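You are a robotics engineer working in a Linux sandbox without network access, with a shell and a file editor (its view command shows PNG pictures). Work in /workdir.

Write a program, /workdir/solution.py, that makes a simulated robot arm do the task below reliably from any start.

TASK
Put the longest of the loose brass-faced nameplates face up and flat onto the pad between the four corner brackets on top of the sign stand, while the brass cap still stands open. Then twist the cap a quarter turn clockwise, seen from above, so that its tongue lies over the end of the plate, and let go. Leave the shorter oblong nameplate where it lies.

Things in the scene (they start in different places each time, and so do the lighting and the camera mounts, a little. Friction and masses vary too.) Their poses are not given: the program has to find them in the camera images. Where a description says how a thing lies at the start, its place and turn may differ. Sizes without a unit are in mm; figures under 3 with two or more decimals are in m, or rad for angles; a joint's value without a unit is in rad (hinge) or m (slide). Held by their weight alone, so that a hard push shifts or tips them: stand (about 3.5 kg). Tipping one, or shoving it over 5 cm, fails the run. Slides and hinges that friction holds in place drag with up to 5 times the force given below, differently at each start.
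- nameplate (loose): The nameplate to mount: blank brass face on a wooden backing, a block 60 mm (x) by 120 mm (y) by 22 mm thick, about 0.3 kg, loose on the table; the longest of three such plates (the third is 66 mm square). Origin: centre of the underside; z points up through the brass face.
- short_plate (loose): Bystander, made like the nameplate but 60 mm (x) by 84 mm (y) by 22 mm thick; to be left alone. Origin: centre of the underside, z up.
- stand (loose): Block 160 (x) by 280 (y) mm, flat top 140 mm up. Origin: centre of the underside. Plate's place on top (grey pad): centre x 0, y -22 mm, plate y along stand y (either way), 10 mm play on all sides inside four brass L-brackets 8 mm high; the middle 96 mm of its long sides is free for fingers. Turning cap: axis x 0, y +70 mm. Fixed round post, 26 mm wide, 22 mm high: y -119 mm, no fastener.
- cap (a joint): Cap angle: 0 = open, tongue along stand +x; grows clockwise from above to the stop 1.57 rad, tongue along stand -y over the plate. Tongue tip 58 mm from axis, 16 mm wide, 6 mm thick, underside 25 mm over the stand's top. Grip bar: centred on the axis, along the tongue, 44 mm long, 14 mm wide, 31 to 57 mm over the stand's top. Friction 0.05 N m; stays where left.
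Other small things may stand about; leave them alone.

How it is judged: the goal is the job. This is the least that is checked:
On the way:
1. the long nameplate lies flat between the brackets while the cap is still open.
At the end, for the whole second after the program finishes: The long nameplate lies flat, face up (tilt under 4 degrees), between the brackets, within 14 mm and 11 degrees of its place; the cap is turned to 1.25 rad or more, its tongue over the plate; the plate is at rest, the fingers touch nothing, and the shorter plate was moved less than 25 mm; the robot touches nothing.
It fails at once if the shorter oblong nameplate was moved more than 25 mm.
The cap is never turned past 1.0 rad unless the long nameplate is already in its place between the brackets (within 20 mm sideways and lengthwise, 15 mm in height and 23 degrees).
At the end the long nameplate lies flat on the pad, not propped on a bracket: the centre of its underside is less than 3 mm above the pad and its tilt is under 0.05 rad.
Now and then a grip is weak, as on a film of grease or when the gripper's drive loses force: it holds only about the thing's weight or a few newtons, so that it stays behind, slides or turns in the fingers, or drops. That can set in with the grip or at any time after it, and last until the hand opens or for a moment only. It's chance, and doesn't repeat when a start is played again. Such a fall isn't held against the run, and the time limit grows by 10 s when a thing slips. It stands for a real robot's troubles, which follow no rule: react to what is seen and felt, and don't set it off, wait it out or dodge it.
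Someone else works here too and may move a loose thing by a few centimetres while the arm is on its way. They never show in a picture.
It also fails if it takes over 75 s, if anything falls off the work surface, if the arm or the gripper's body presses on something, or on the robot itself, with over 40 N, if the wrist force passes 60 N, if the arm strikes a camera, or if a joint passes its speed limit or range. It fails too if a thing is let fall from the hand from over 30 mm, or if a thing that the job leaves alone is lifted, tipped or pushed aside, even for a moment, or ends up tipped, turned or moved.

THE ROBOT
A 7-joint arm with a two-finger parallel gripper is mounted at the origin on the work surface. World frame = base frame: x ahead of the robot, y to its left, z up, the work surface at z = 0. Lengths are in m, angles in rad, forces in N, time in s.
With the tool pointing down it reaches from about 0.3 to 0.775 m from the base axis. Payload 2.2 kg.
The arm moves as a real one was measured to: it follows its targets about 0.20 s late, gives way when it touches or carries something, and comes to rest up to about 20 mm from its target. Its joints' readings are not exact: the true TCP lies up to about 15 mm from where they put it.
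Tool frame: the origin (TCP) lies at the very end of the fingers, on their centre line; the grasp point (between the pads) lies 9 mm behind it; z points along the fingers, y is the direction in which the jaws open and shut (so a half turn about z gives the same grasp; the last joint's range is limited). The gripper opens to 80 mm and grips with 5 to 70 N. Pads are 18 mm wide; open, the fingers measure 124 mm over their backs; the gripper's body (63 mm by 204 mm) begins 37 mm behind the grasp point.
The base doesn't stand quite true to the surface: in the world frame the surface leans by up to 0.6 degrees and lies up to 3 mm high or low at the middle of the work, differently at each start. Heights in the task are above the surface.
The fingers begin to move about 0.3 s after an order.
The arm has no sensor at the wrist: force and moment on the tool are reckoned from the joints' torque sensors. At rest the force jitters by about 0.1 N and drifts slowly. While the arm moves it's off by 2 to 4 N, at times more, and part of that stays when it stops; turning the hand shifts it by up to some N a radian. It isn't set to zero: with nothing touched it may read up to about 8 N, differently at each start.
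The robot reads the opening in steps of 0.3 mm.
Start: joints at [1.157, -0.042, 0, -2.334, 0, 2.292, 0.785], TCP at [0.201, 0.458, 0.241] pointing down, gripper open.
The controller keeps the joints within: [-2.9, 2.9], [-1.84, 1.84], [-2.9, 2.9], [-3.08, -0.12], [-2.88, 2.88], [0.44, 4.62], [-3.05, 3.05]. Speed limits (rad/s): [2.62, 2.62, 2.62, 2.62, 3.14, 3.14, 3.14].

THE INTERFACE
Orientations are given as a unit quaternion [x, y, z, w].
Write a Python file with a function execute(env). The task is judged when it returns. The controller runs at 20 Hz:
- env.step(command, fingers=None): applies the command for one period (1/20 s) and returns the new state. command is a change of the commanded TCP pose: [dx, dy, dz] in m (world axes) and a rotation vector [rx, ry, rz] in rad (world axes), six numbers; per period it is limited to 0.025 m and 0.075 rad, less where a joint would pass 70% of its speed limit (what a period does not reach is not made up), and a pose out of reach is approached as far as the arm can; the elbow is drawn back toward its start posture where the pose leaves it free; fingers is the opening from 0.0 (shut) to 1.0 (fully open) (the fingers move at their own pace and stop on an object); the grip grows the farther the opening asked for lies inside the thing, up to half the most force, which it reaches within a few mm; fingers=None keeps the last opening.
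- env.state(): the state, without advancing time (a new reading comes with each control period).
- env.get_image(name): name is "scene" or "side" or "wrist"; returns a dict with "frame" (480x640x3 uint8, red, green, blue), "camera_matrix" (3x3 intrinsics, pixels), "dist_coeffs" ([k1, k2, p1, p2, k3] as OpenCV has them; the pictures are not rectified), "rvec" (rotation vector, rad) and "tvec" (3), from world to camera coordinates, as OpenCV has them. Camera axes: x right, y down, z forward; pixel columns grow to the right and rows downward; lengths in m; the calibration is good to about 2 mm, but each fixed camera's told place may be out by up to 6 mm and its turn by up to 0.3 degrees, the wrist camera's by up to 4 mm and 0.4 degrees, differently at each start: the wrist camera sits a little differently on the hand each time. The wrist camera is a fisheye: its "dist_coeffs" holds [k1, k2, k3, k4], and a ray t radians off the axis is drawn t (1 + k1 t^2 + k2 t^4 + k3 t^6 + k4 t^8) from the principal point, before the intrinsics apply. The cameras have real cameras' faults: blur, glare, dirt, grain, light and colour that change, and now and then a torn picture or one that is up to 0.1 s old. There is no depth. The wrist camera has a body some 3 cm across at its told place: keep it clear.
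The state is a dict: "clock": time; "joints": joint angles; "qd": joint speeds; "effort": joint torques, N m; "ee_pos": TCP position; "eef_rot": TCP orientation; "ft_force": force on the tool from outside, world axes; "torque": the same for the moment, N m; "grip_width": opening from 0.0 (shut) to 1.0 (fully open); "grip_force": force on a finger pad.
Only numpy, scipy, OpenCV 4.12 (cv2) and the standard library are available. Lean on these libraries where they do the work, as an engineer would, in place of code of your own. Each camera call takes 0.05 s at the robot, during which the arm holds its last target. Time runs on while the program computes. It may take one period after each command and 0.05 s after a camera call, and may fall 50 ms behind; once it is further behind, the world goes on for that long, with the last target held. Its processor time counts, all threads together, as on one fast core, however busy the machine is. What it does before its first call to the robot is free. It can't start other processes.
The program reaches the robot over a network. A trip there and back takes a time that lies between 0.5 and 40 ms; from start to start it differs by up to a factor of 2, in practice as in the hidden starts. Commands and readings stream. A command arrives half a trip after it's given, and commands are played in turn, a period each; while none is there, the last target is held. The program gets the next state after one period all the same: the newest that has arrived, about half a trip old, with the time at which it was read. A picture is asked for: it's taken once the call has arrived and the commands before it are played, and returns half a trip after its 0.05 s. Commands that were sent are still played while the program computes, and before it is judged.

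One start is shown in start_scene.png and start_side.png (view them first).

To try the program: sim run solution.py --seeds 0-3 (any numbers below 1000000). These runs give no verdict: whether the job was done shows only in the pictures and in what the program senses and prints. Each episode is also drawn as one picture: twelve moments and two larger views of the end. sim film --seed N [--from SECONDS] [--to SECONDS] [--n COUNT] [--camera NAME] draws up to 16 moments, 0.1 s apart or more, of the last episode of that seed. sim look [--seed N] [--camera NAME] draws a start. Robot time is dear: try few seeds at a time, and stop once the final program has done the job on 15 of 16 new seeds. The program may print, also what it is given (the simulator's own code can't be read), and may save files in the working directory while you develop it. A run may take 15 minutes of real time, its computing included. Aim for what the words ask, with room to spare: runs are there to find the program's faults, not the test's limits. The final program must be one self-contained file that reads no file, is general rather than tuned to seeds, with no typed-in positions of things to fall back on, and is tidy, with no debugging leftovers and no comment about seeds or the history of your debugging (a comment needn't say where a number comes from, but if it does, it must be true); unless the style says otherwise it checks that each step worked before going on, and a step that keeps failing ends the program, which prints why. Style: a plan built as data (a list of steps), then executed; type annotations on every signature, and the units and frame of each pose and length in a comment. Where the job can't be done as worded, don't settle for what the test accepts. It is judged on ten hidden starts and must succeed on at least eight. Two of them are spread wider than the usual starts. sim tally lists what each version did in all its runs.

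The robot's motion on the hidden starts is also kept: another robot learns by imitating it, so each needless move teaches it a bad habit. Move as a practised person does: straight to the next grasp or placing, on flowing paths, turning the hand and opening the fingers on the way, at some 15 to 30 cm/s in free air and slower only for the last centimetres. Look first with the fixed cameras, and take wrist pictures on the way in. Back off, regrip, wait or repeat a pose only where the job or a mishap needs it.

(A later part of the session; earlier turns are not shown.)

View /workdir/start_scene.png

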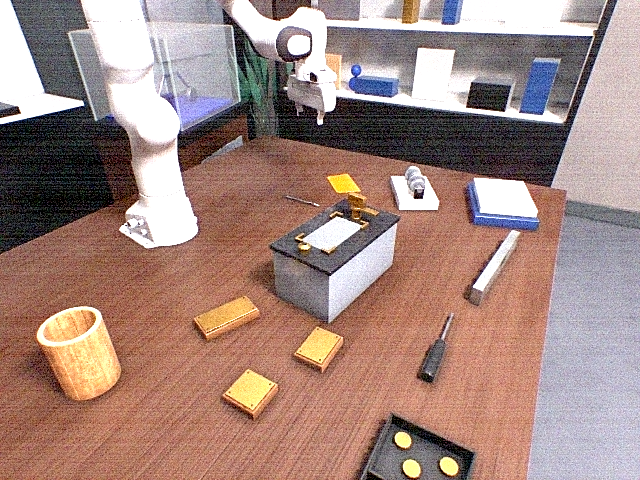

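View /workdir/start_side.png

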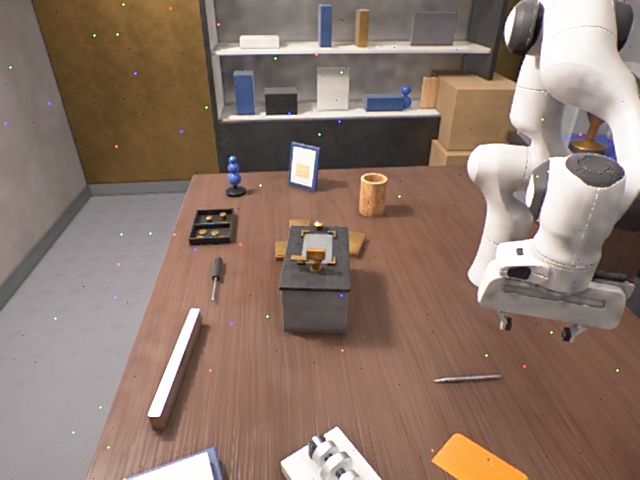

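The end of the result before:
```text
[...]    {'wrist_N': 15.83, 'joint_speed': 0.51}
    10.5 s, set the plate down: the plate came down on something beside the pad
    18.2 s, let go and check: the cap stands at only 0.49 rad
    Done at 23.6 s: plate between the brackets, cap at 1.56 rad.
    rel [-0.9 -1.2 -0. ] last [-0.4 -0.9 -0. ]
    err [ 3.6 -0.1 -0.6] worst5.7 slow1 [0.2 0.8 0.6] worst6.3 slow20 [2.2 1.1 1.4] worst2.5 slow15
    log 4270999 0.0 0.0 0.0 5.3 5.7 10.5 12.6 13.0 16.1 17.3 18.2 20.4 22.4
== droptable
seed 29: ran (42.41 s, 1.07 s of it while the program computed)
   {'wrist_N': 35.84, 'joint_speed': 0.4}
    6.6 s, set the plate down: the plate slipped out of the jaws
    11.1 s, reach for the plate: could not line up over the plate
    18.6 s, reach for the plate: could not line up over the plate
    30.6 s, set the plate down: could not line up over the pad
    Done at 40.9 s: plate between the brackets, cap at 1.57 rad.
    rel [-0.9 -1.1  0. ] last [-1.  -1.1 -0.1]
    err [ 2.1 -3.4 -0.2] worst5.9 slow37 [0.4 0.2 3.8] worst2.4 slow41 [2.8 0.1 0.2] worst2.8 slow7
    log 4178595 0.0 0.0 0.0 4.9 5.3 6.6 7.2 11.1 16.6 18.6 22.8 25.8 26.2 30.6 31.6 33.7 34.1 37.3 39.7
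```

```bash
cd /workdir && python3 dev/show.py 4178595 5.3 31 7 | grep -v "q=0.[0-4]\|rival" | cut -c1-150
```

View /workdir/pics/t.png

```text
5.37 set the plat [ 604.3 -250.7   19.4    0.5    1.2  101.5] v=0.00 e[ 2.1 -2.4  0.8  0.6] b[-8.0  7.5 -0.4] F[-5.7  6.3  3.1] Mz=0.10 w=59.4 g=35
5.72 set the plat [ 605.0 -250.5   20.1    0.4    1.3  101.5] v=0.01 e[ 2.7 -2.7 -3.9  0.9] b[-5.6  5.0 -1.9] F[-5.5  4.6 -5.9] Mz=0.27 w=59.4 g=35
6.07 set the plat [ 612.0 -237.2   74.2   -0.1    0.2   99.6] v=0.27 e[ 13.1  -9.1 -14.8   0.1] b[  4.0  -1.8 -16.1] F[-4.1  3.6 -5.6] Mz=0.24 w=59.4 
6.42 set the plat [ 598.1 -179.8  176.2    0.2   -0.3   96.8] v=0.32 e[12.1 -1.1 11.2  0.1] b[15.8 -6.1 -9.9] F[-4.0  3.8 -0.0] Mz=0.27 w=63.6 g=0
6.57 find the plate
6.77 find the pla [ 567.1 -109.2  205.2    0.7    0.6   92.7] v=0.20 e[-4.8  4.6  5.9 -0.0] b[16.6 -3.3 -1.8] F[-3.8  6.4 -0.3] Mz=0.21 w=50.1 g=0
7.12 find the pla [ 557.7 -102.8  200.7    0.8    1.4   91.9] v=0.02 e[-14.3   8.7  -2.7   0.2] b[16.6 -3.3 -1.8] F[-4.6  3.5 -1.0] Mz=0.32 w=67.3 g=0
7.22    stand q=0.85[539.3  75.2 140.6  -1.4  -1.4  -8.3]
7.22    plate q=0.67[539.1  27.6 167.3 -15.3   1.8  -5.8]
7.22    plate q=0.52[536.3   7.2 169.8 -11.3   6.3  -5.7]
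7.22    plate q=0.59[644.5  58.9 142.4  13.1   0.8  99.6]
7.22    plate q=0.97[ 612.4 -189.2   13.3    1.0   -1.3   13.3]
7.22    plate q=0.75[ 610.0 -153.0   17.7    4.8  -20.2   13.1]
7.22    plate q=0.77[ 698.6 -145.0   27.8    5.4   -0.1    4.8]
7.22    plate q=0.87[707.9 -98.3  14.4  -0.4  -5.2   0.4]
7.22    plate q=0.82[ 405.4 -210.2    0.7    0.5   -2.1   18.2]
7.22 reach for the plate
7.62 reach for th [ 556.8 -105.0  199.7    0.7    1.4   91.8] v=0.02 e[-14.2   6.8  -3.1   0.1] b[ 5.5  1.8 -4.1] F[-4.7  4.3 -0.5] Mz=0.36 w=80.1 g=0
7.67    plate q=0.82[ 404.8 -211.5   -0.7   -0.4   -2.6   18.5]
8.07 reach for th [ 517.8 -143.5  163.4    0.5    1.5   96.5] v=0.25 e[ 3.6  1.6 -1.9 -0.9] b[ 4.9  4.0 -6.6] F[-3.7  5.4  0.5] Mz=0.30 w=80.1 g=0
8.07    plate q=0.82[ 405.8 -209.8    1.3   -0.8   -2.7   19.3]
8.45    plate q=0.90[ 402.3 -208.3    5.8   -6.2   17.1   21.5]
8.59 reach for th [ 413.5 -200.2   96.1    0.3    1.6  107.7] v=0.23 e[-1.6 -2.7 -1.8  0.1] b[ 4.0  0.3 -9.9] F[-5.3  4.4 -0.6] Mz=0.16 w=80.1 g=0
8.84    plate q=0.95[ 408.4 -204.1    1.7    3.6   -1.6   19.1]
9.03 reach for th [ 394.8 -202.8   55.7    0.0    1.3  109.9] v=0.09 e[-7.1  4.6 11.6  0.4] b[-3.0  3.5  1.2] F[-5.0  4.2 -0.8] Mz=0.20 w=80.1 g=0
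9.22    plate q=0.81[ 406.0 -204.4    6.4    0.7    3.9   19.0]
9.46 reach for th [ 402.2 -208.0   45.0   -0.1    1.2  109.6] v=0.02 e[-0.7  0.8  0.9  0.3] b[-6.9  7.3  2.6] F[-5.5  4.3 -0.0] Mz=0.25 w=80.1 g=0
9.61    plate q=0.78[ 406.6 -206.0    6.1   -2.6    1.9   18.9]
9.61    plate q=0.77[ 407.3 -205.6    4.5   -1.2    0.1   19.1]
9.90 reach for th [ 403.1 -208.4   44.2    0.1    1.2  109.5] v=0.00 e[ 0.9 -0.5  0.1  0.2] b[-5.9  6.3  3.0] F[-5.1  4.6 -0.8] Mz=0.20 w=80.1 g=0
10.00    plate q=0.79[ 407.5 -205.4    5.6   -0.7   -1.2   18.6]
10.00    plate q=0.84[ 397.2 -173.2    4.7    2.2   -2.1   18.9]
10.33 reach for th [ 403.0 -208.3   44.0    0.2    1.1  109.4] v=0.00 e[ 0.8 -0.3 -0.0  0.1] b[-5.0  6.1  3.0] F[-4.8  4.6  0.5] Mz=0.18 w=80.1 g=0
10.38    plate q=0.82[ 407.6 -205.8    5.1   -1.3   -1.4   19.0]
10.77 reach for th [ 403.0 -208.2   43.9    0.4    1.0  109.4] v=0.00 e[ 0.8 -0.2 -0.1 -0.0] b[-4.2  5.8  2.9] F[-4.4  4.0  0.7] Mz=0.17 w=80.1 g=0
10.77    plate q=0.82[ 407.3 -204.5    3.9    1.6   -0.4   19.0]
11.11 find the plate
11.11    plate q=0.81[ 406.0 -205.6    4.9   -0.9    3.2   18.8]
11.11    plate q=0.60[ 398.0 -176.1    3.0    5.8   -0.8   19.6]
11.11    plate q=0.83[ 224.5 -206.3   -1.7   -3.8   -0.2   25.8]
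11.11    plate q=0.63[ 415.3 -170.2   10.0    1.8    9.0  155.4]
11.11    plate q=0.68[ 223.9 -244.4    2.4   -1.8  -10.7 -178.4]
11.29 find the pla [ 403.0 -208.1   43.8    0.5    1.0  109.3] v=0.00 e[ 0.8 -0.1 -0.3 -0.1] b[-3.4  5.7  2.7] F[-3.7  3.3  0.1] Mz=0.15 w=80.1 g=0
11.64 find the pla [ 405.8 -209.5   51.5    0.3    0.6  109.6] v=0.08 e[ 2.6 -1.2 -7.7  0.1] b[-2.0  5.1 -1.5] F[-5.4  4.3 -3.3] Mz=0.24 w=80.1 g=0
11.99 find the pla [ 411.4 -210.9  111.1    0.5    0.1  109.8] v=0.18 e[ 9.2 -2.8 -4.3  0.5] b[ 5.4  2.8 -8.6] F[-4.2  4.5  0.9] Mz=0.17 w=80.1 g=0
11.99    plate q=0.78[ 410.3 -206.2    6.1    1.0   -7.5   19.2]
11.99    plate q=0.91[ 398.4 -177.9   -1.8   10.7    2.3   18.7]
11.99    plate q=0.75[ 214.7 -211.4    1.7    1.5  -16.1   13.8]
11.99    plate q=0.82[ 616.5 -185.7    5.6    2.8    1.0   18.6]
11.99    plate q=0.69[ 592.1 -143.9   11.1    7.5    3.9   39.6]
12.43 find the pla [ 399.9 -207.2  133.4    0.6    0.2  109.4] v=0.04 e[-1.7  0.5  3.1  0.1] b[ 6.2  2.3 -3.5] F[-4.6  3.7 -1.7] Mz=0.19 w=80.1 g=0
12.78 find the pla [ 402.3 -207.5  196.8    1.0    0.3  108.8] v=0.27 e[-1.0  0.9 -5.3 -0.1] b[ 4.3  3.4 -9.0] F[-4.8  3.7 -0.3] Mz=0.24 w=80.1 g=0
13.12 find the pla [ 401.9 -207.3  257.3    0.8   -0.6   98.0] v=0.05 e[-1.7  0.9  7.0 -0.9] b[ 4.1  3.9 -3.5] F[-4.1  3.5 -1.0] Mz=0.24 w=80.1 g=0
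13.47 find the pla [ 403.3 -207.2  259.7    0.4   -0.5   77.7] v=0.02 e[-5.8  2.1  0.4  0.3] b[-0.9  5.8 -2.7] F[-3.7  3.0 -1.6] Mz=0.32 w=80.1 g=0
13.82 find the pla [ 411.8 -210.2  266.4    0.0   -0.4   55.5] v=0.03 e[-2.4  0.1  0.5  0.3] b[-3.8  6.4 -2.3] F[-3.6  2.6 -2.4] Mz=0.39 w=80.1 g=0
14.18 find the pla [ 418.1 -211.6  272.0   -0.2   -0.2   33.3] v=0.02 e[-0.1 -0.9 -0.5  0.1] b[-4.1  5.5 -2.5] F[-2.3  0.8 -1.3] Mz=0.18 w=80.1 g=0
14.53 find the pla [ 422.6 -212.1  279.0   -0.3   -0.1   11.2] v=0.02 e[-0.1 -0.6 -0.2  0.1] b[-4.1  4.9 -2.8] F[-1.8  0.6 -1.1] Mz=0.11 w=80.1 g=0
14.88 find the pla [ 427.0 -212.6  285.4   -0.5    0.0  -10.6] v=0.02 e[-0.3 -0.4 -0.1  0.1] b[-4.4  4.5 -2.8] F[-3.0 -0.6 -2.2] Mz=-0.06 w=80.1 g=0
15.12    stand q=0.95[536.7  76.9 140.4  -1.0  -1.0  -8.6]
15.12    plate q=0.90[499.6 247.0 138.8  -6.6   3.0  27.3]
15.12    plate q=0.77[575.5 148.8 169.6  -4.6   4.9  14.0]
15.12    plate q=0.72[505.9 287.1 137.3  -1.3  -1.3 147.2]
15.12    plate q=0.83[519.0  -5.7 172.7  -5.6  -4.3  -9.4]
15.12    plate q=0.90[582.2 187.0 140.8   6.0   2.1  85.9]
15.12    plate q=0.97[ 606.6 -192.0   12.0    0.2    3.4   13.3]
15.12    plate q=0.89[ 387.8 -174.9   -8.8   -4.3    1.5   19.0]
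15.12    plate q=0.71[ 399.7 -207.4   -3.5   -6.3    0.6   19.0]
15.12    plate q=0.78[ 221.8 -221.7   11.6    9.3  -19.4    3.6]
15.12    plate q=0.63[ 604.2 -156.4   -0.7    5.3   -0.1   15.0]
15.41 find the pla [ 430.5 -213.1  289.5   -0.5    0.1  -25.7] v=0.00 e[ 0.2 -0.4 -0.4  0.7] b[-4.4  4.2 -3.1] F[-3.8 -1.3 -0.8] Mz=-0.21 w=80.1 g=0
15.76 find the pla [ 410.0 -247.2  289.0    0.1    0.3  -31.8] v=0.24 e[ 7.1  3.9 -0.9 -0.6] b[-0.4  7.0 -3.8] F[-3.3 -1.6 -1.1] Mz=-0.31 w=80.1 g=0
16.11 find the pla [ 346.4 -322.9  288.5    0.7    0.2  -43.2] v=0.27 e[ 3.4 -6.3 -1.8 -1.5] b[ 4.5  2.0 -5.4] F[-3.1 -1.8 -0.6] Mz=-0.26 w=80.1 g=0
16.46 find the pla [ 287.9 -374.7  290.0    0.6   -0.1  -52.0] v=0.17 e[-2.3  1.7  0.0 -0.4] b[ 3.2  1.5 -5.3] F[-3.8 -1.5 -0.3] Mz=-0.26 w=80.1 g=0
16.56    stand q=0.63[525.0  65.9 146.5   0.2  -0.0  -7.7]
16.56    stand q=0.79[570.9  77.7 136.5   0.4  -1.1  -8.7]
16.56    plate q=0.80[611.2  38.3 139.4  -2.9  -0.2  -8.1]
16.56    plate q=0.81[470.2 -56.9 130.5 -10.1  -7.1  65.5]
16.56    plate q=0.67[557.5 -80.2 157.3  -4.8  -2.6  -6.9]
16.56    plate q=0.80[683.1 -14.9 129.6   1.7   3.2   0.5]
16.56    plate q=0.71[562.2 -76.0 130.4   4.3  -9.3  15.0]
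16.56    plate q=0.97[ 599.9 -197.1   10.7   -2.5   -2.0   13.2]
16.56    plate q=0.86[ 402.6 -200.1   -9.0    1.7    1.5   21.0]
16.56    plate q=0.97[ 399.6 -164.8  -24.3   -6.8  -10.4   14.7]
16.56    plate q=0.69[ 182.1 -208.0  -37.5    3.4   -7.7    5.0]
16.56    plate q=0.85[ 207.0 -480.8    7.4    7.1   -5.5   55.5]
16.56 reach for the plate
17.02 reach for th [ 273.5 -387.0  290.6    0.6   -0.2  -54.1] v=0.02 e[-1.8  5.9  1.7  0.7] b[ 0.6  7.4 -4.1] F[-2.4 -1.4 -0.2] Mz=-0.29 w=80.1 g=0
17.02    plate q=0.88[ 210.6 -478.2   13.1   20.6    1.0   52.2]
17.42    plate q=0.80[ 218.4 -470.8   21.3   24.7  -22.9   66.6]
17.55 reach for th [ 241.6 -430.9  208.1    0.2    0.5  -45.5] v=0.33 e[1.6 3.2 7.4 0.7] b[ 1.4 11.3  1.4] F[-4.2 -2.3 -0.6] Mz=-0.31 w=80.1 g=0
17.80    plate q=0.72[ 210.3 -473.3   -5.8   26.4  -15.1   62.2]
17.80    plate q=0.84[ 190.8 -446.8   28.6   22.3  -22.2   36.2]
17.98 reach for th [ 219.6 -462.0  136.3    0.8    0.2  -29.9] v=0.07 e[-0.3  5.0 10.5 -0.2] b[-2.8 14.3  2.5] F[-3.2  5.7 21.6] Mz=-0.08 w=80.1 g=11
18.33 reach for th [ 219.6 -465.7  137.3    0.6   -0.1  -30.0] v=0.00 e[ 1.2 -6.8 -7.3  1.0] b[ 1.5 11.3 15.8] F[-4.9 -1.2  0.3] Mz=-0.33 w=80.1 g=1
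18.63 find the plate
18.63    plate q=0.69[445.6 -62.4 134.7   0.8  -1.0  -6.8]
18.63    plate q=0.83[382.7 -19.2 133.7   8.0  11.8 161.2]
18.63    plate q=0.79[404.7  18.2 139.3  -6.4  -3.6 159.1]
18.63    plate q=0.69[421.2  71.2 133.7   0.6   3.3 -15.7]
18.63    plate q=0.70[417.0  50.0 135.4  -2.4  -0.7 154.4]
18.63    plate q=0.66[ 194.7 -459.3   16.2    3.9  -14.3   37.3]
18.63    plate q=0.82[ 203.3 -474.0  -17.3   14.7   26.0   57.2]
18.63    plate q=0.81[ 159.2 -420.6  -18.5   19.2    3.5   -3.5]
18.63    plate q=0.71[ 291.8 -442.1   -2.7    9.0   -5.3  169.0]
18.63    plate q=0.66[ 245.7 -492.2    9.0  -46.7   -6.9   88.0]
18.88 find the pla [ 221.4 -463.5  182.7    0.3   -0.4  -31.1] v=0.11 e[  1.7  -6.6 -21.5   0.4] b[ 2.3  5.0 -4.7] F[-3.2 -0.8  0.2] Mz=-0.18 w=80.1 g
19.23 find the pla [ 219.5 -459.4  204.9    0.8   -0.2  -31.2] v=0.14 e[ 0.6 -1.1 -4.1  0.1] b[ 3.5  2.2 -5.8] F[-2.9 -2.9 -2.7] Mz=-0.33 w=80.1 g=0
19.52    stand q=0.75[561.8  46.3 141.3  -2.7  -0.2 -11.6]
19.52    plate q=0.95[439.9 -86.8 160.4   0.3   0.0  -6.2]
19.52    plate q=0.84[499.3  82.1 165.8  -7.1   1.9 148.3]
19.52    plate q=0.89[521.2   6.6 161.9  -1.5   2.4 162.7]
19.52    plate q=0.83[452.7  16.0 173.7  -2.9  -5.7 -10.8]
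19.52    plate q=0.87[ 516.4 -114.1  171.0    1.8    0.2   -0.7]
19.52    plate q=0.77[ 221.5 -431.0   35.5  -17.3  -13.3  149.9]
19.52    plate q=0.69[ 216.1 -469.4    9.6   -7.2    9.7   54.5]
19.52    plate q=0.84[ 231.9 -411.0   18.5  -11.0    0.4  116.3]
19.52    plate q=0.58[ 257.7 -471.8   59.8    6.5  -30.7   94.1]
19.52    plate q=0.78[ 259.5 -468.1   37.0    4.3   21.5  113.4]
19.72 find the pla [ 218.1 -456.9  270.0    0.3   -0.8  -31.3] v=0.06 e[0.5 0.6 2.4 0.1] b[ 4.2  2.5 -6.5] F[-3.4 -2.3 -1.7] Mz=-0.33 w=80.1 g=0
20.07 find the pla [ 235.0 -444.5  268.0    0.7   -0.4  -31.0] v=0.16 e[-0.4 -4.9  1.3 -0.0] b[ 3.2  1.2 -3.9] F[-3.9 -2.3 -0.9] Mz=-0.23 w=80.1 g=0
20.42 find the pla [ 296.0 -377.2  272.4    0.8    0.4  -29.3] v=0.29 e[ 6.2 -6.0 -2.6  0.4] b[ 7.4 -6.6 -6.8] F[-3.3 -1.6 -1.0] Mz=-0.26 w=80.1 g=0
20.77 find the pla [ 347.6 -301.5  283.7   -0.0    0.7  -28.2] v=0.25 e[-0.1  2.7  2.9  0.4] b[ 9.2 -4.9 -4.6] F[-4.5 -2.1 -0.5] Mz=-0.31 w=80.1 g=0
21.12 find the pla [ 397.0 -234.2  286.2   -0.5    0.6  -27.2] v=0.21 e[-7.6  4.8 -1.1  0.0] b[ 3.7 -1.3 -4.6] F[-4.6 -1.9 -0.8] Mz=-0.36 w=80.1 g=0
21.37    stand q=0.53[572.2  70.8 142.1  -1.4  -2.5 -10.9]
21.37    stand q=0.95[536.9  77.8 139.5  -0.7  -0.6  -8.6]
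21.37    plate q=0.91[574.0 162.7 165.2  -1.6   4.8  16.6]
21.37    plate q=0.90[572.7 217.5 150.7 -11.3  -1.7   2.4]
21.37    plate q=0.84[523.0 -10.7 177.1  -5.1   0.6  -7.3]
21.37    plate q=0.91[548.3 148.7 147.6  -0.4   9.6   3.5]
21.37    plate q=0.71[482.4 235.9 145.0  -0.2   8.7  56.1]
21.37    plate q=0.97[ 607.2 -191.0   10.3    2.0    3.6   14.5]
21.37    plate q=0.87[ 387.5 -180.4  -10.1  -14.2    3.9   20.0]
21.37    plate q=0.84[ 604.2 -150.9   -0.5    1.8   -3.2   12.5]
21.37    plate q=0.84[ 399.6 -207.0   -4.4   -2.8    0.9   18.6]
21.37    plate q=0.74[ 250.9 -211.5   44.1   -9.8  -16.2   36.7]
21.67 find the pla [ 423.9 -213.8  290.7   -0.5    0.1  -27.1] v=0.01 e[-4.8  2.6  1.1 -0.4] b[-1.5  2.3 -4.0] F[-3.6 -1.3 -0.5] Mz=-0.21 w=80.1 g=0
22.02 find the pla [ 402.4 -250.6  291.1    0.3   -0.1  -32.8] v=0.24 e[ 3.6  6.2  1.0 -0.8] b[-1.3  7.0 -3.5] F[-3.7 -1.1 -0.4] Mz=-0.28 w=80.1 g=0
22.37 find the pla [ 340.3 -327.2  290.1    0.6   -0.2  -43.8] v=0.27 e[ 2.3 -4.3  0.4 -1.1] b[ 2.2  4.3 -2.7] F[-4.5 -1.0 -1.3] Mz=-0.31 w=80.1 g=0
22.72 find the pla [ 282.8 -377.9  289.9    0.6   -0.3  -52.4] v=0.16 e[-3.0  2.6 -0.0  0.0] b[ 0.3  4.6 -2.8] F[-3.9 -1.7 -0.7] Mz=-0.27 w=80.1 g=0
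22.82    stand q=0.63[529.6  74.3 141.2   0.5   0.2  -6.5]
22.82    stand q=0.78[571.0  77.2 136.9   0.5  -1.2  -9.4]
22.82    plate q=0.86[619.9  45.2 130.8   5.4  -3.2   0.4]
22.82    plate q=0.73[628.3  68.2 125.3  -0.2  -4.1  -4.5]
22.82    plate q=0.69[477.5 -59.7 131.8  -7.6  -1.7  79.9]
22.82    plate q=0.87[689.2  -6.0 123.6   0.9   0.9   0.1]
22.82    plate q=0.86[584.4 -53.8 140.7  -1.4  -4.4 146.9]
22.82    plate q=0.97[ 596.1 -200.6   15.1   -3.4   -1.5   12.6]
22.82    plate q=0.90[ 394.5 -164.7  -16.4   -3.2   -3.0   16.9]
22.82    plate q=0.76[ 202.7 -496.3  -11.1   25.3   14.2   52.7]
22.82    plate q=0.66[ 403.7 -190.6  -15.9   -6.8   -5.7   16.3]
22.82    plate q=0.71[ 224.5 -442.2   52.7   -2.4  -24.3  142.7]
22.82 reach for the plate
23.27 reach for th [ 273.6 -390.7  288.9    0.7   -0.3  -54.5] v=0.02 e[-0.1  2.9 -0.4  1.0] b[-0.9  8.9 -2.9] F[-5.1 -2.0 -0.7] Mz=-0.41 w=80.1 g=0
23.62 reach for th [ 314.1 -367.3  268.2    0.7    0.6  -57.9] v=0.24 e[-3.7 -4.0  4.2  0.4] b[-4.7  5.8 -0.1] F[-5.5 -2.0  0.3] Mz=-0.44 w=80.1 g=0
23.97 reach for th [ 385.2 -316.6  221.4    0.7    0.8  -62.7] v=0.25 e[ 0.3  3.4 -1.3  0.5] b[-3.5  6.9  0.1] F[-4.4 -1.4 -0.5] Mz=-0.42 w=80.1 g=0
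24.07    plate q=0.97[ 604.6 -191.3   11.4   -2.4   -1.2   13.6]
24.40 reach for th [ 460.7 -272.0  179.1    0.9    0.6  -68.5] v=0.20 e[-5.9  0.8  1.8  0.1] b[-8.3 10.3  0.6] F[-7.4 -3.6  0.3] Mz=-0.58 w=80.1 g=0
24.45    plate q=0.97[ 606.7 -188.1   10.1   -2.0   -1.7   13.6]
24.84 reach for th [ 556.1 -211.7  124.4    1.0    0.7  -73.7] v=0.26 e[-4.9  0.7  2.3 -0.0] b[-11.7  10.6   3.1] F[-6.6 -2.4  0.3] Mz=-0.59 w=80.1 g=
24.84    plate q=0.96[ 607.6 -186.0    9.5   -1.9   -2.8   13.4]
25.23    plate q=0.97[ 606.0 -184.3    0.0   -0.1   -0.5   13.4]
25.36 reach for th [ 604.7 -188.1   48.6    1.3    1.0  -76.7] v=0.15 e[ 1.6  1.2 -3.9 -0.0] b[-11.7  12.2   1.8] F[-5.7 -1.5 -1.0] Mz=-0.56 w=80.1 g=
25.71 reach for th [ 604.8 -188.1   22.3    1.2    1.1  -76.7] v=0.05 e[ 1.7 -5.2 -2.9 -0.2] b[-10.6   6.6  -1.1] F[-6.5 -1.9 -0.4] Mz=-0.61 w=80.1 g=
25.81 grip the plate
26.06 grip the pla [ 605.8 -183.8   18.5    0.8    1.2  -76.4] v=0.00 e[ 3.1 -0.5  1.8  0.2] b[-9.7  5.8 -0.4] F[-5.7 -2.3  0.6] Mz=-0.57 w=67.6 g=0
26.16 set the plate down
26.41 set the plat [ 605.9 -184.2   18.4    0.5    1.2  -76.3] v=0.00 e[ 3.3 -0.8  1.7  0.4] b[-7.2  5.2  1.0] F[-7.7 -1.1  3.9] Mz=-0.59 w=59.1 g=35
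26.76 set the plat [ 609.3 -185.4   29.5    0.3    0.7  -76.6] v=0.12 e[  5.4  -2.6 -13.3   0.2] b[-3.5  3.6 -6.5] F[-7.2 -1.7 -7.2] Mz=-0.63 w=59.1 g
27.11 set the plat [ 613.0 -177.2  123.9    0.0    0.4  -77.7] v=0.34 e[12.9 -6.0 -4.8  0.0] b[  7.8  -2.2 -16.0] F[-4.9 -3.6 -6.9] Mz=-0.52 w=59.1 g=
27.41    plate q=0.81[ 591.4 -127.7  179.6    2.6    0.8    8.9]
27.55 set the plat [ 585.6 -102.1  189.2   -0.2    1.1  -84.0] v=0.26 e[ 1.7 -1.9  9.6 -0.3] b[12.0 -4.9 -7.3] F[-7.4 -2.9 -4.0] Mz=-0.72 w=59.1 g=35
27.80    plate q=0.81[568.6 -31.6 197.3  22.7   2.3   0.4]
27.98 set the plat [568.2   3.8 190.9  -0.1   2.1 -93.9] v=0.29 e[-4.1 -2.7 -5.2 -0.1] b[  4.9  -1.0 -12.6] F[-7.3 -0.5 -5.0] Mz=-0.75 w=59.1 g=35
28.18    plate q=0.66[561.0  56.0 185.7   6.2   0.9  -7.3]
28.18    plate q=0.81[560.1  48.2 184.9   7.8   0.5  -7.3]
28.18    stand q=0.57[559.6  73.2 116.8  -8.3  -3.7  -8.2]
28.18    stand q=0.62[530.1  78.0 137.0  -5.1  -2.3  -4.5]
28.42 set the plat [556.0  52.2 177.9  -0.1   1.9 -99.2] v=0.07 e[-7.4  2.5  6.0  0.1] b[-0.3  3.8 -9.7] F[-7.9  0.4 -3.8] Mz=-0.69 w=59.1 g=35
28.57    plate q=0.81[554.3  49.7 156.4  -3.2   2.1 -10.0]
28.86 set the plat [557.9  46.9 166.2  -0.0   1.8 -99.9] v=0.01 e[-5.6 -3.4  0.7 -0.6] b[-7.2  1.7 -7.6] F[-7.8 -0.9 -4.0] Mz=-0.63 w=59.1 g=35
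28.96    plate q=0.81[556.7  48.5 153.8  -4.1   1.8 -10.0]
28.96    stand q=0.56[566.1  75.9 123.7  -9.0  -0.4 -10.8]
28.96    stand q=0.50[523.2  82.7 123.7  -4.1   2.3  -6.0]
29.29 set the plat [561.2  52.3 167.0  -0.1   1.5 -99.4] v=0.01 e[-2.1 -0.3 -0.2 -0.1] b[-10.0   0.4  -7.2] F[-7.0 -3.7 -4.7] Mz=-0.62 w=59.1 g=35
29.34    plate q=0.79[559.8  51.9 153.5  -5.4   1.7 -10.3]
29.34    stand q=0.61[558.9  77.0 120.9 -11.9  -3.6  -9.4]
29.73 set the plat [563.8  52.6 167.4  -0.2   1.3 -99.3] v=0.00 e[ 0.6 -0.6 -0.7  0.0] b[-9.8  0.0 -7.9] F[-7.7 -2.1 -6.1] Mz=-0.68 w=59.1 g=35
29.73    plate q=0.81[562.0  51.6 153.0  -6.3   1.4 -10.3]
29.73    stand q=0.55[552.8  74.1 123.3  -7.4  -8.5  -4.9]
29.73    stand q=0.54[524.3  81.2 126.8  -3.4   1.0  -6.9]
30.12    plate q=0.81[562.4  53.3 155.1  -3.9   0.9  -9.7]
30.12    stand q=0.63[562.4  73.9 122.9  -6.6  -2.0  -7.7]
30.25 set the plat [564.6  53.4 168.2  -0.4   1.2 -99.2] v=0.00 e[ 1.6 -0.2 -1.7  0.1] b[-8.4 -0.3 -9.3] F[-7.0 -2.4 -4.1] Mz=-0.63 w=59.1 g=35
30.50    plate q=0.81[562.8  52.9 155.1  -5.4   0.9  -9.7]
30.50    stand q=0.56[556.7  73.7 120.1  -7.7  -3.3  -4.8]
30.64 find the stand
30.69 find the sta [564.7  53.0 168.2  -0.5   1.2 -99.2] v=0.00 e[ 1.8 -0.3  0.2  0.1] b[ -6.4  -0.5 -10.7] F[-7.5 -3.1 -4.3] Mz=-0.66 w=59.1 g=35
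```

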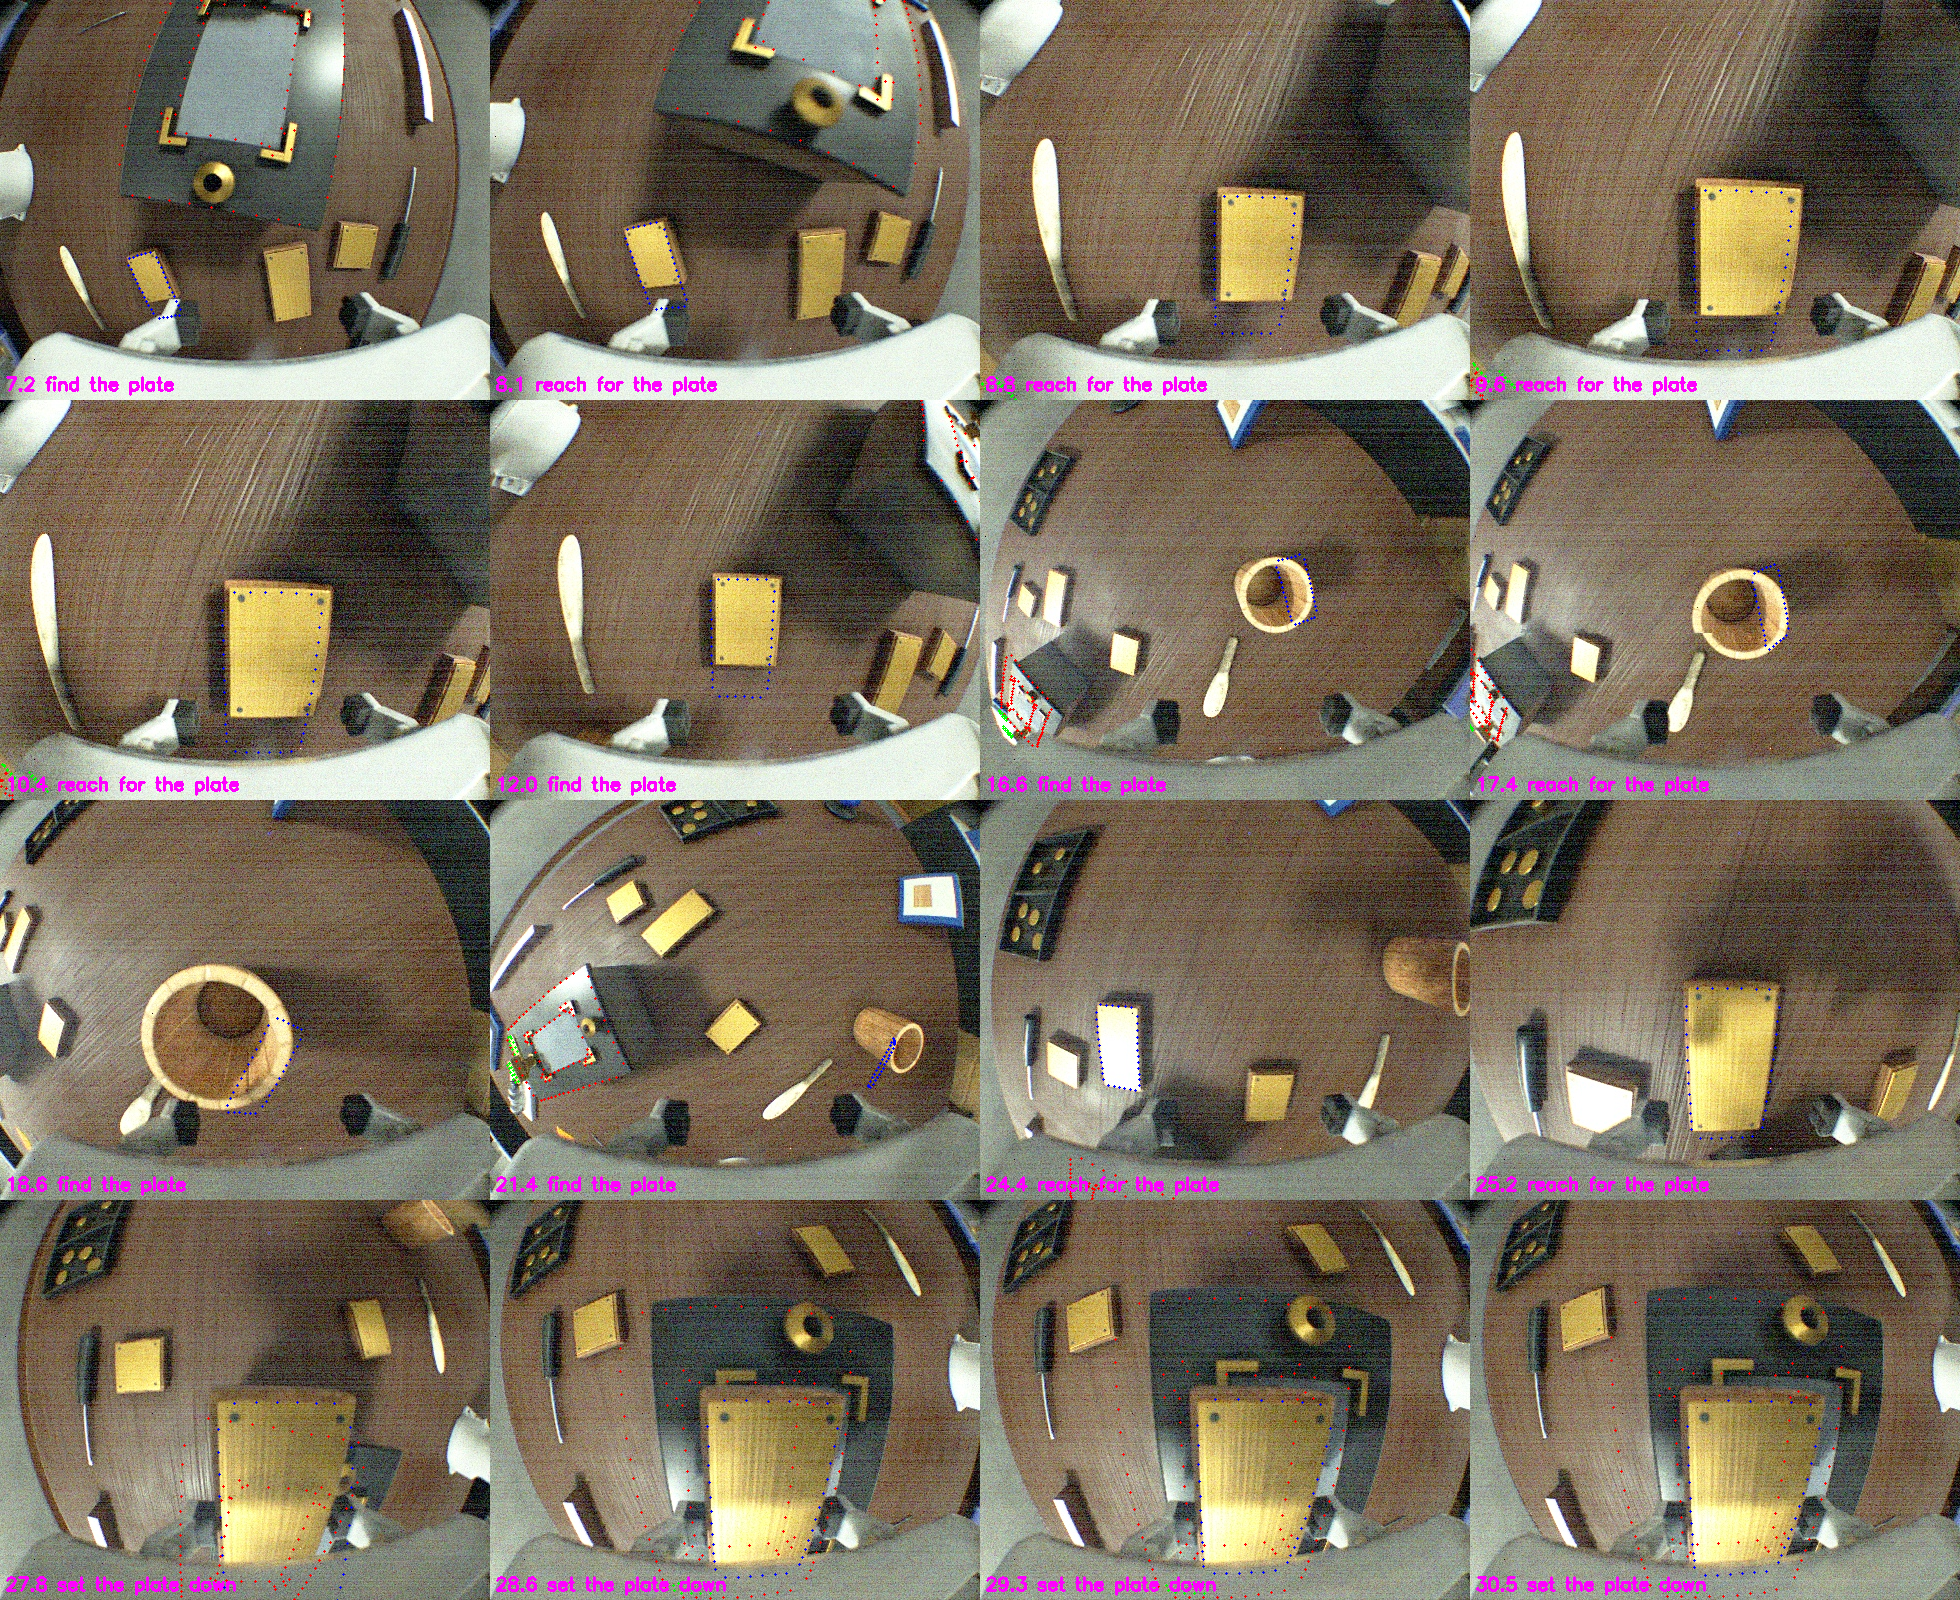

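```bash
cd /workdir && python3 dev/show.py 4178595 0 26 70000 | grep -A2 "plate q=0.9[5-9]" | cut -c1-150 | head -70; sed -n '/^def fit/,/^def in_sight/p' solution.py | tail -40
```

```text
0.00    plate q=0.97[ 602.9 -241.7   -0.0   -0.0   -0.0   11.2]
0.00    rival q=0.43[ 602.5 -240.7   -0.0   -0.0   -0.0   11.5]
0.00    rival q=0.43[ 603.0 -243.1   -0.0   -0.0   -0.0   10.7]
--
3.66    plate q=0.97[ 607.7 -247.5   13.6  -11.0    2.7    9.3]
4.04    plate q=0.97[ 605.9 -250.9   12.4    0.2   -0.4   10.8]
4.43    plate q=0.82[ 604.9 -249.7    9.9    0.4    0.6   10.7]
4.92 grip the plate
--
7.22    plate q=0.97[ 612.4 -189.2   13.3    1.0   -1.3   13.3]
7.22    rival q=0.88[ 612.9 -192.1   16.7   10.4    0.9   13.9]
7.22    plate q=0.75[ 610.0 -153.0   17.7    4.8  -20.2   13.1]
--
8.84    plate q=0.95[ 408.4 -204.1    1.7    3.6   -1.6   19.1]
8.84    rival q=0.96[ 409.0 -207.3    3.7   10.4    1.8   19.2]
8.84    rival q=0.97[ 407.2 -206.6    5.9   -2.2    1.1   18.5]
--
15.12    plate q=0.97[ 606.6 -192.0   12.0    0.2    3.4   13.3]
15.12    rival q=0.90[ 616.0 -192.8   -6.6    2.7   -4.8   13.6]
15.12    plate q=0.89[ 387.8 -174.9   -8.8   -4.3    1.5   19.0]
--
16.56    plate q=0.97[ 599.9 -197.1   10.7   -2.5   -2.0   13.2]
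16.56    rival q=0.72[ 601.8 -194.8    8.6   -0.7   -2.2   14.7]
16.56    rival q=0.73[ 603.1 -194.0    7.7   -3.0   -4.5   13.0]
--
16.56    plate q=0.97[ 399.6 -164.8  -24.3   -6.8  -10.4   14.7]
16.56    plate q=0.69[ 182.1 -208.0  -37.5    3.4   -7.7    5.0]
16.56    plate q=0.85[ 207.0 -480.8    7.4    7.1   -5.5   55.5]
--
19.52    plate q=0.95[439.9 -86.8 160.4   0.3   0.0  -6.2]
19.52    plate q=0.84[499.3  82.1 165.8  -7.1   1.9 148.3]
19.52    plate q=0.89[521.2   6.6 161.9  -1.5   2.4 162.7]
--
21.37    plate q=0.97[ 607.2 -191.0   10.3    2.0    3.6   14.5]
21.37    rival q=0.72[ 604.7 -191.5   15.1   -1.2    4.9   13.5]
21.37    rival q=0.86[ 615.5 -184.8   -8.9    5.3   -4.2   14.5]
--
22.82    plate q=0.97[ 596.1 -200.6   15.1   -3.4   -1.5   12.6]
22.82    rival q=0.68[ 622.0 -190.7  -12.4   -7.9   -7.6    6.7]
22.82    rival q=0.52[ 583.5 -215.9   31.9   -0.3    1.6   16.3]
--
24.07    plate q=0.97[ 604.6 -191.3   11.4   -2.4   -1.2   13.6]
24.07    rival q=0.44[ 585.1 -200.8   37.7   -1.3    6.6   16.5]
24.07    rival q=0.58[ 598.0 -202.1   22.8    0.2    2.3   15.4]
24.45    plate q=0.97[ 606.7 -188.1   10.1   -2.0   -1.7   13.6]
24.84    plate q=0.96[ 607.6 -186.0    9.5   -1.9   -2.8   13.4]
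25.23    plate q=0.97[ 606.0 -184.3    0.0   -0.1   -0.5   13.4]
25.81 grip the plate
        slopes = ((view.pixels(nudged) - pixels) * normal).sum(2).T / 1e-3
        rows = np.vstack([trust[:, None] * slopes, 0.5 * np.eye(6)])
        wanted = np.r_[trust * (offset + slopes @ change), np.zeros(6)]
        change = least_squares(lambda x: rows @ x - wanted, change, jac=lambda x: rows.copy(), loss="soft_l1",
                               f_scale=0.5, x_scale="jac", ftol=1e-2, max_nfev=10).x
    offsets = np.maximum(0.008 * scale, 3.5)[:, None] * ticks
    strength, _, _, seen = view.edge_strength(outline, moved(change), offsets)
    peak = np.maximum(strength[:, abs(ticks) < 0.35].max(1), 0)
    flank = np.maximum(strength[:, abs(ticks) > 0.75], 0).mean(1)
    support = seen * np.clip((peak - 1.3 * flank) / 6, 0, 1)
    # A group that is out of sight counts as half borne out.
    groups = (np.bincount(outline.labels, support) + 0.25) / (np.bincount(outline.labels, seen) + 0.5)
    return Sighting(moved(change), float(np.exp(np.log(groups).mean())))


def brassiness(colour: Array) -> float:
    """How like brass a colour is (0 to 1); under glare brass may be plain white."""
    red, green, blue = colour
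    if green - blue > 0.42 * (red - blue) and blue < 0.8 * green:
        return 1.0
    return 0.8 if green > 240 else 0.5


def appraise(view: View, model: Model, guess: Frame, freedom: Array) -> Sighting:
    """Fit a thing; mark it down if its brass is off colour or broken, or a look-alike fits too."""
    placed, quality = fit(view, model.outline, guess, freedom)
    points = apply(placed, model.brass)
    pixels = view.pixels(points)
    rows = np.median(view.colours(pixels), axis=1)[view.shows(points, pixels).mean(1) > 0.7]
    if len(rows) == 0:
        return Sighting(placed, 0.9 * quality)
    typical = np.median(rows, axis=0)
    jump = np.linalg.norm(np.diff(rows, axis=0), axis=1).max(initial=0) / (np.linalg.norm(typical) + 1)
    rating = quality * brassiness(typical) * np.clip(1.6 - 4 * jump, 0.4, 1)
    if rating > LIKELY and any(fit(view, rival, placed, freedom).quality > SURE for rival in model.rivals):
        rating /= 2
    return Sighting(placed, rating)


def in_sight(view: View, outline: Outline, placed: Frame) -> float:
```

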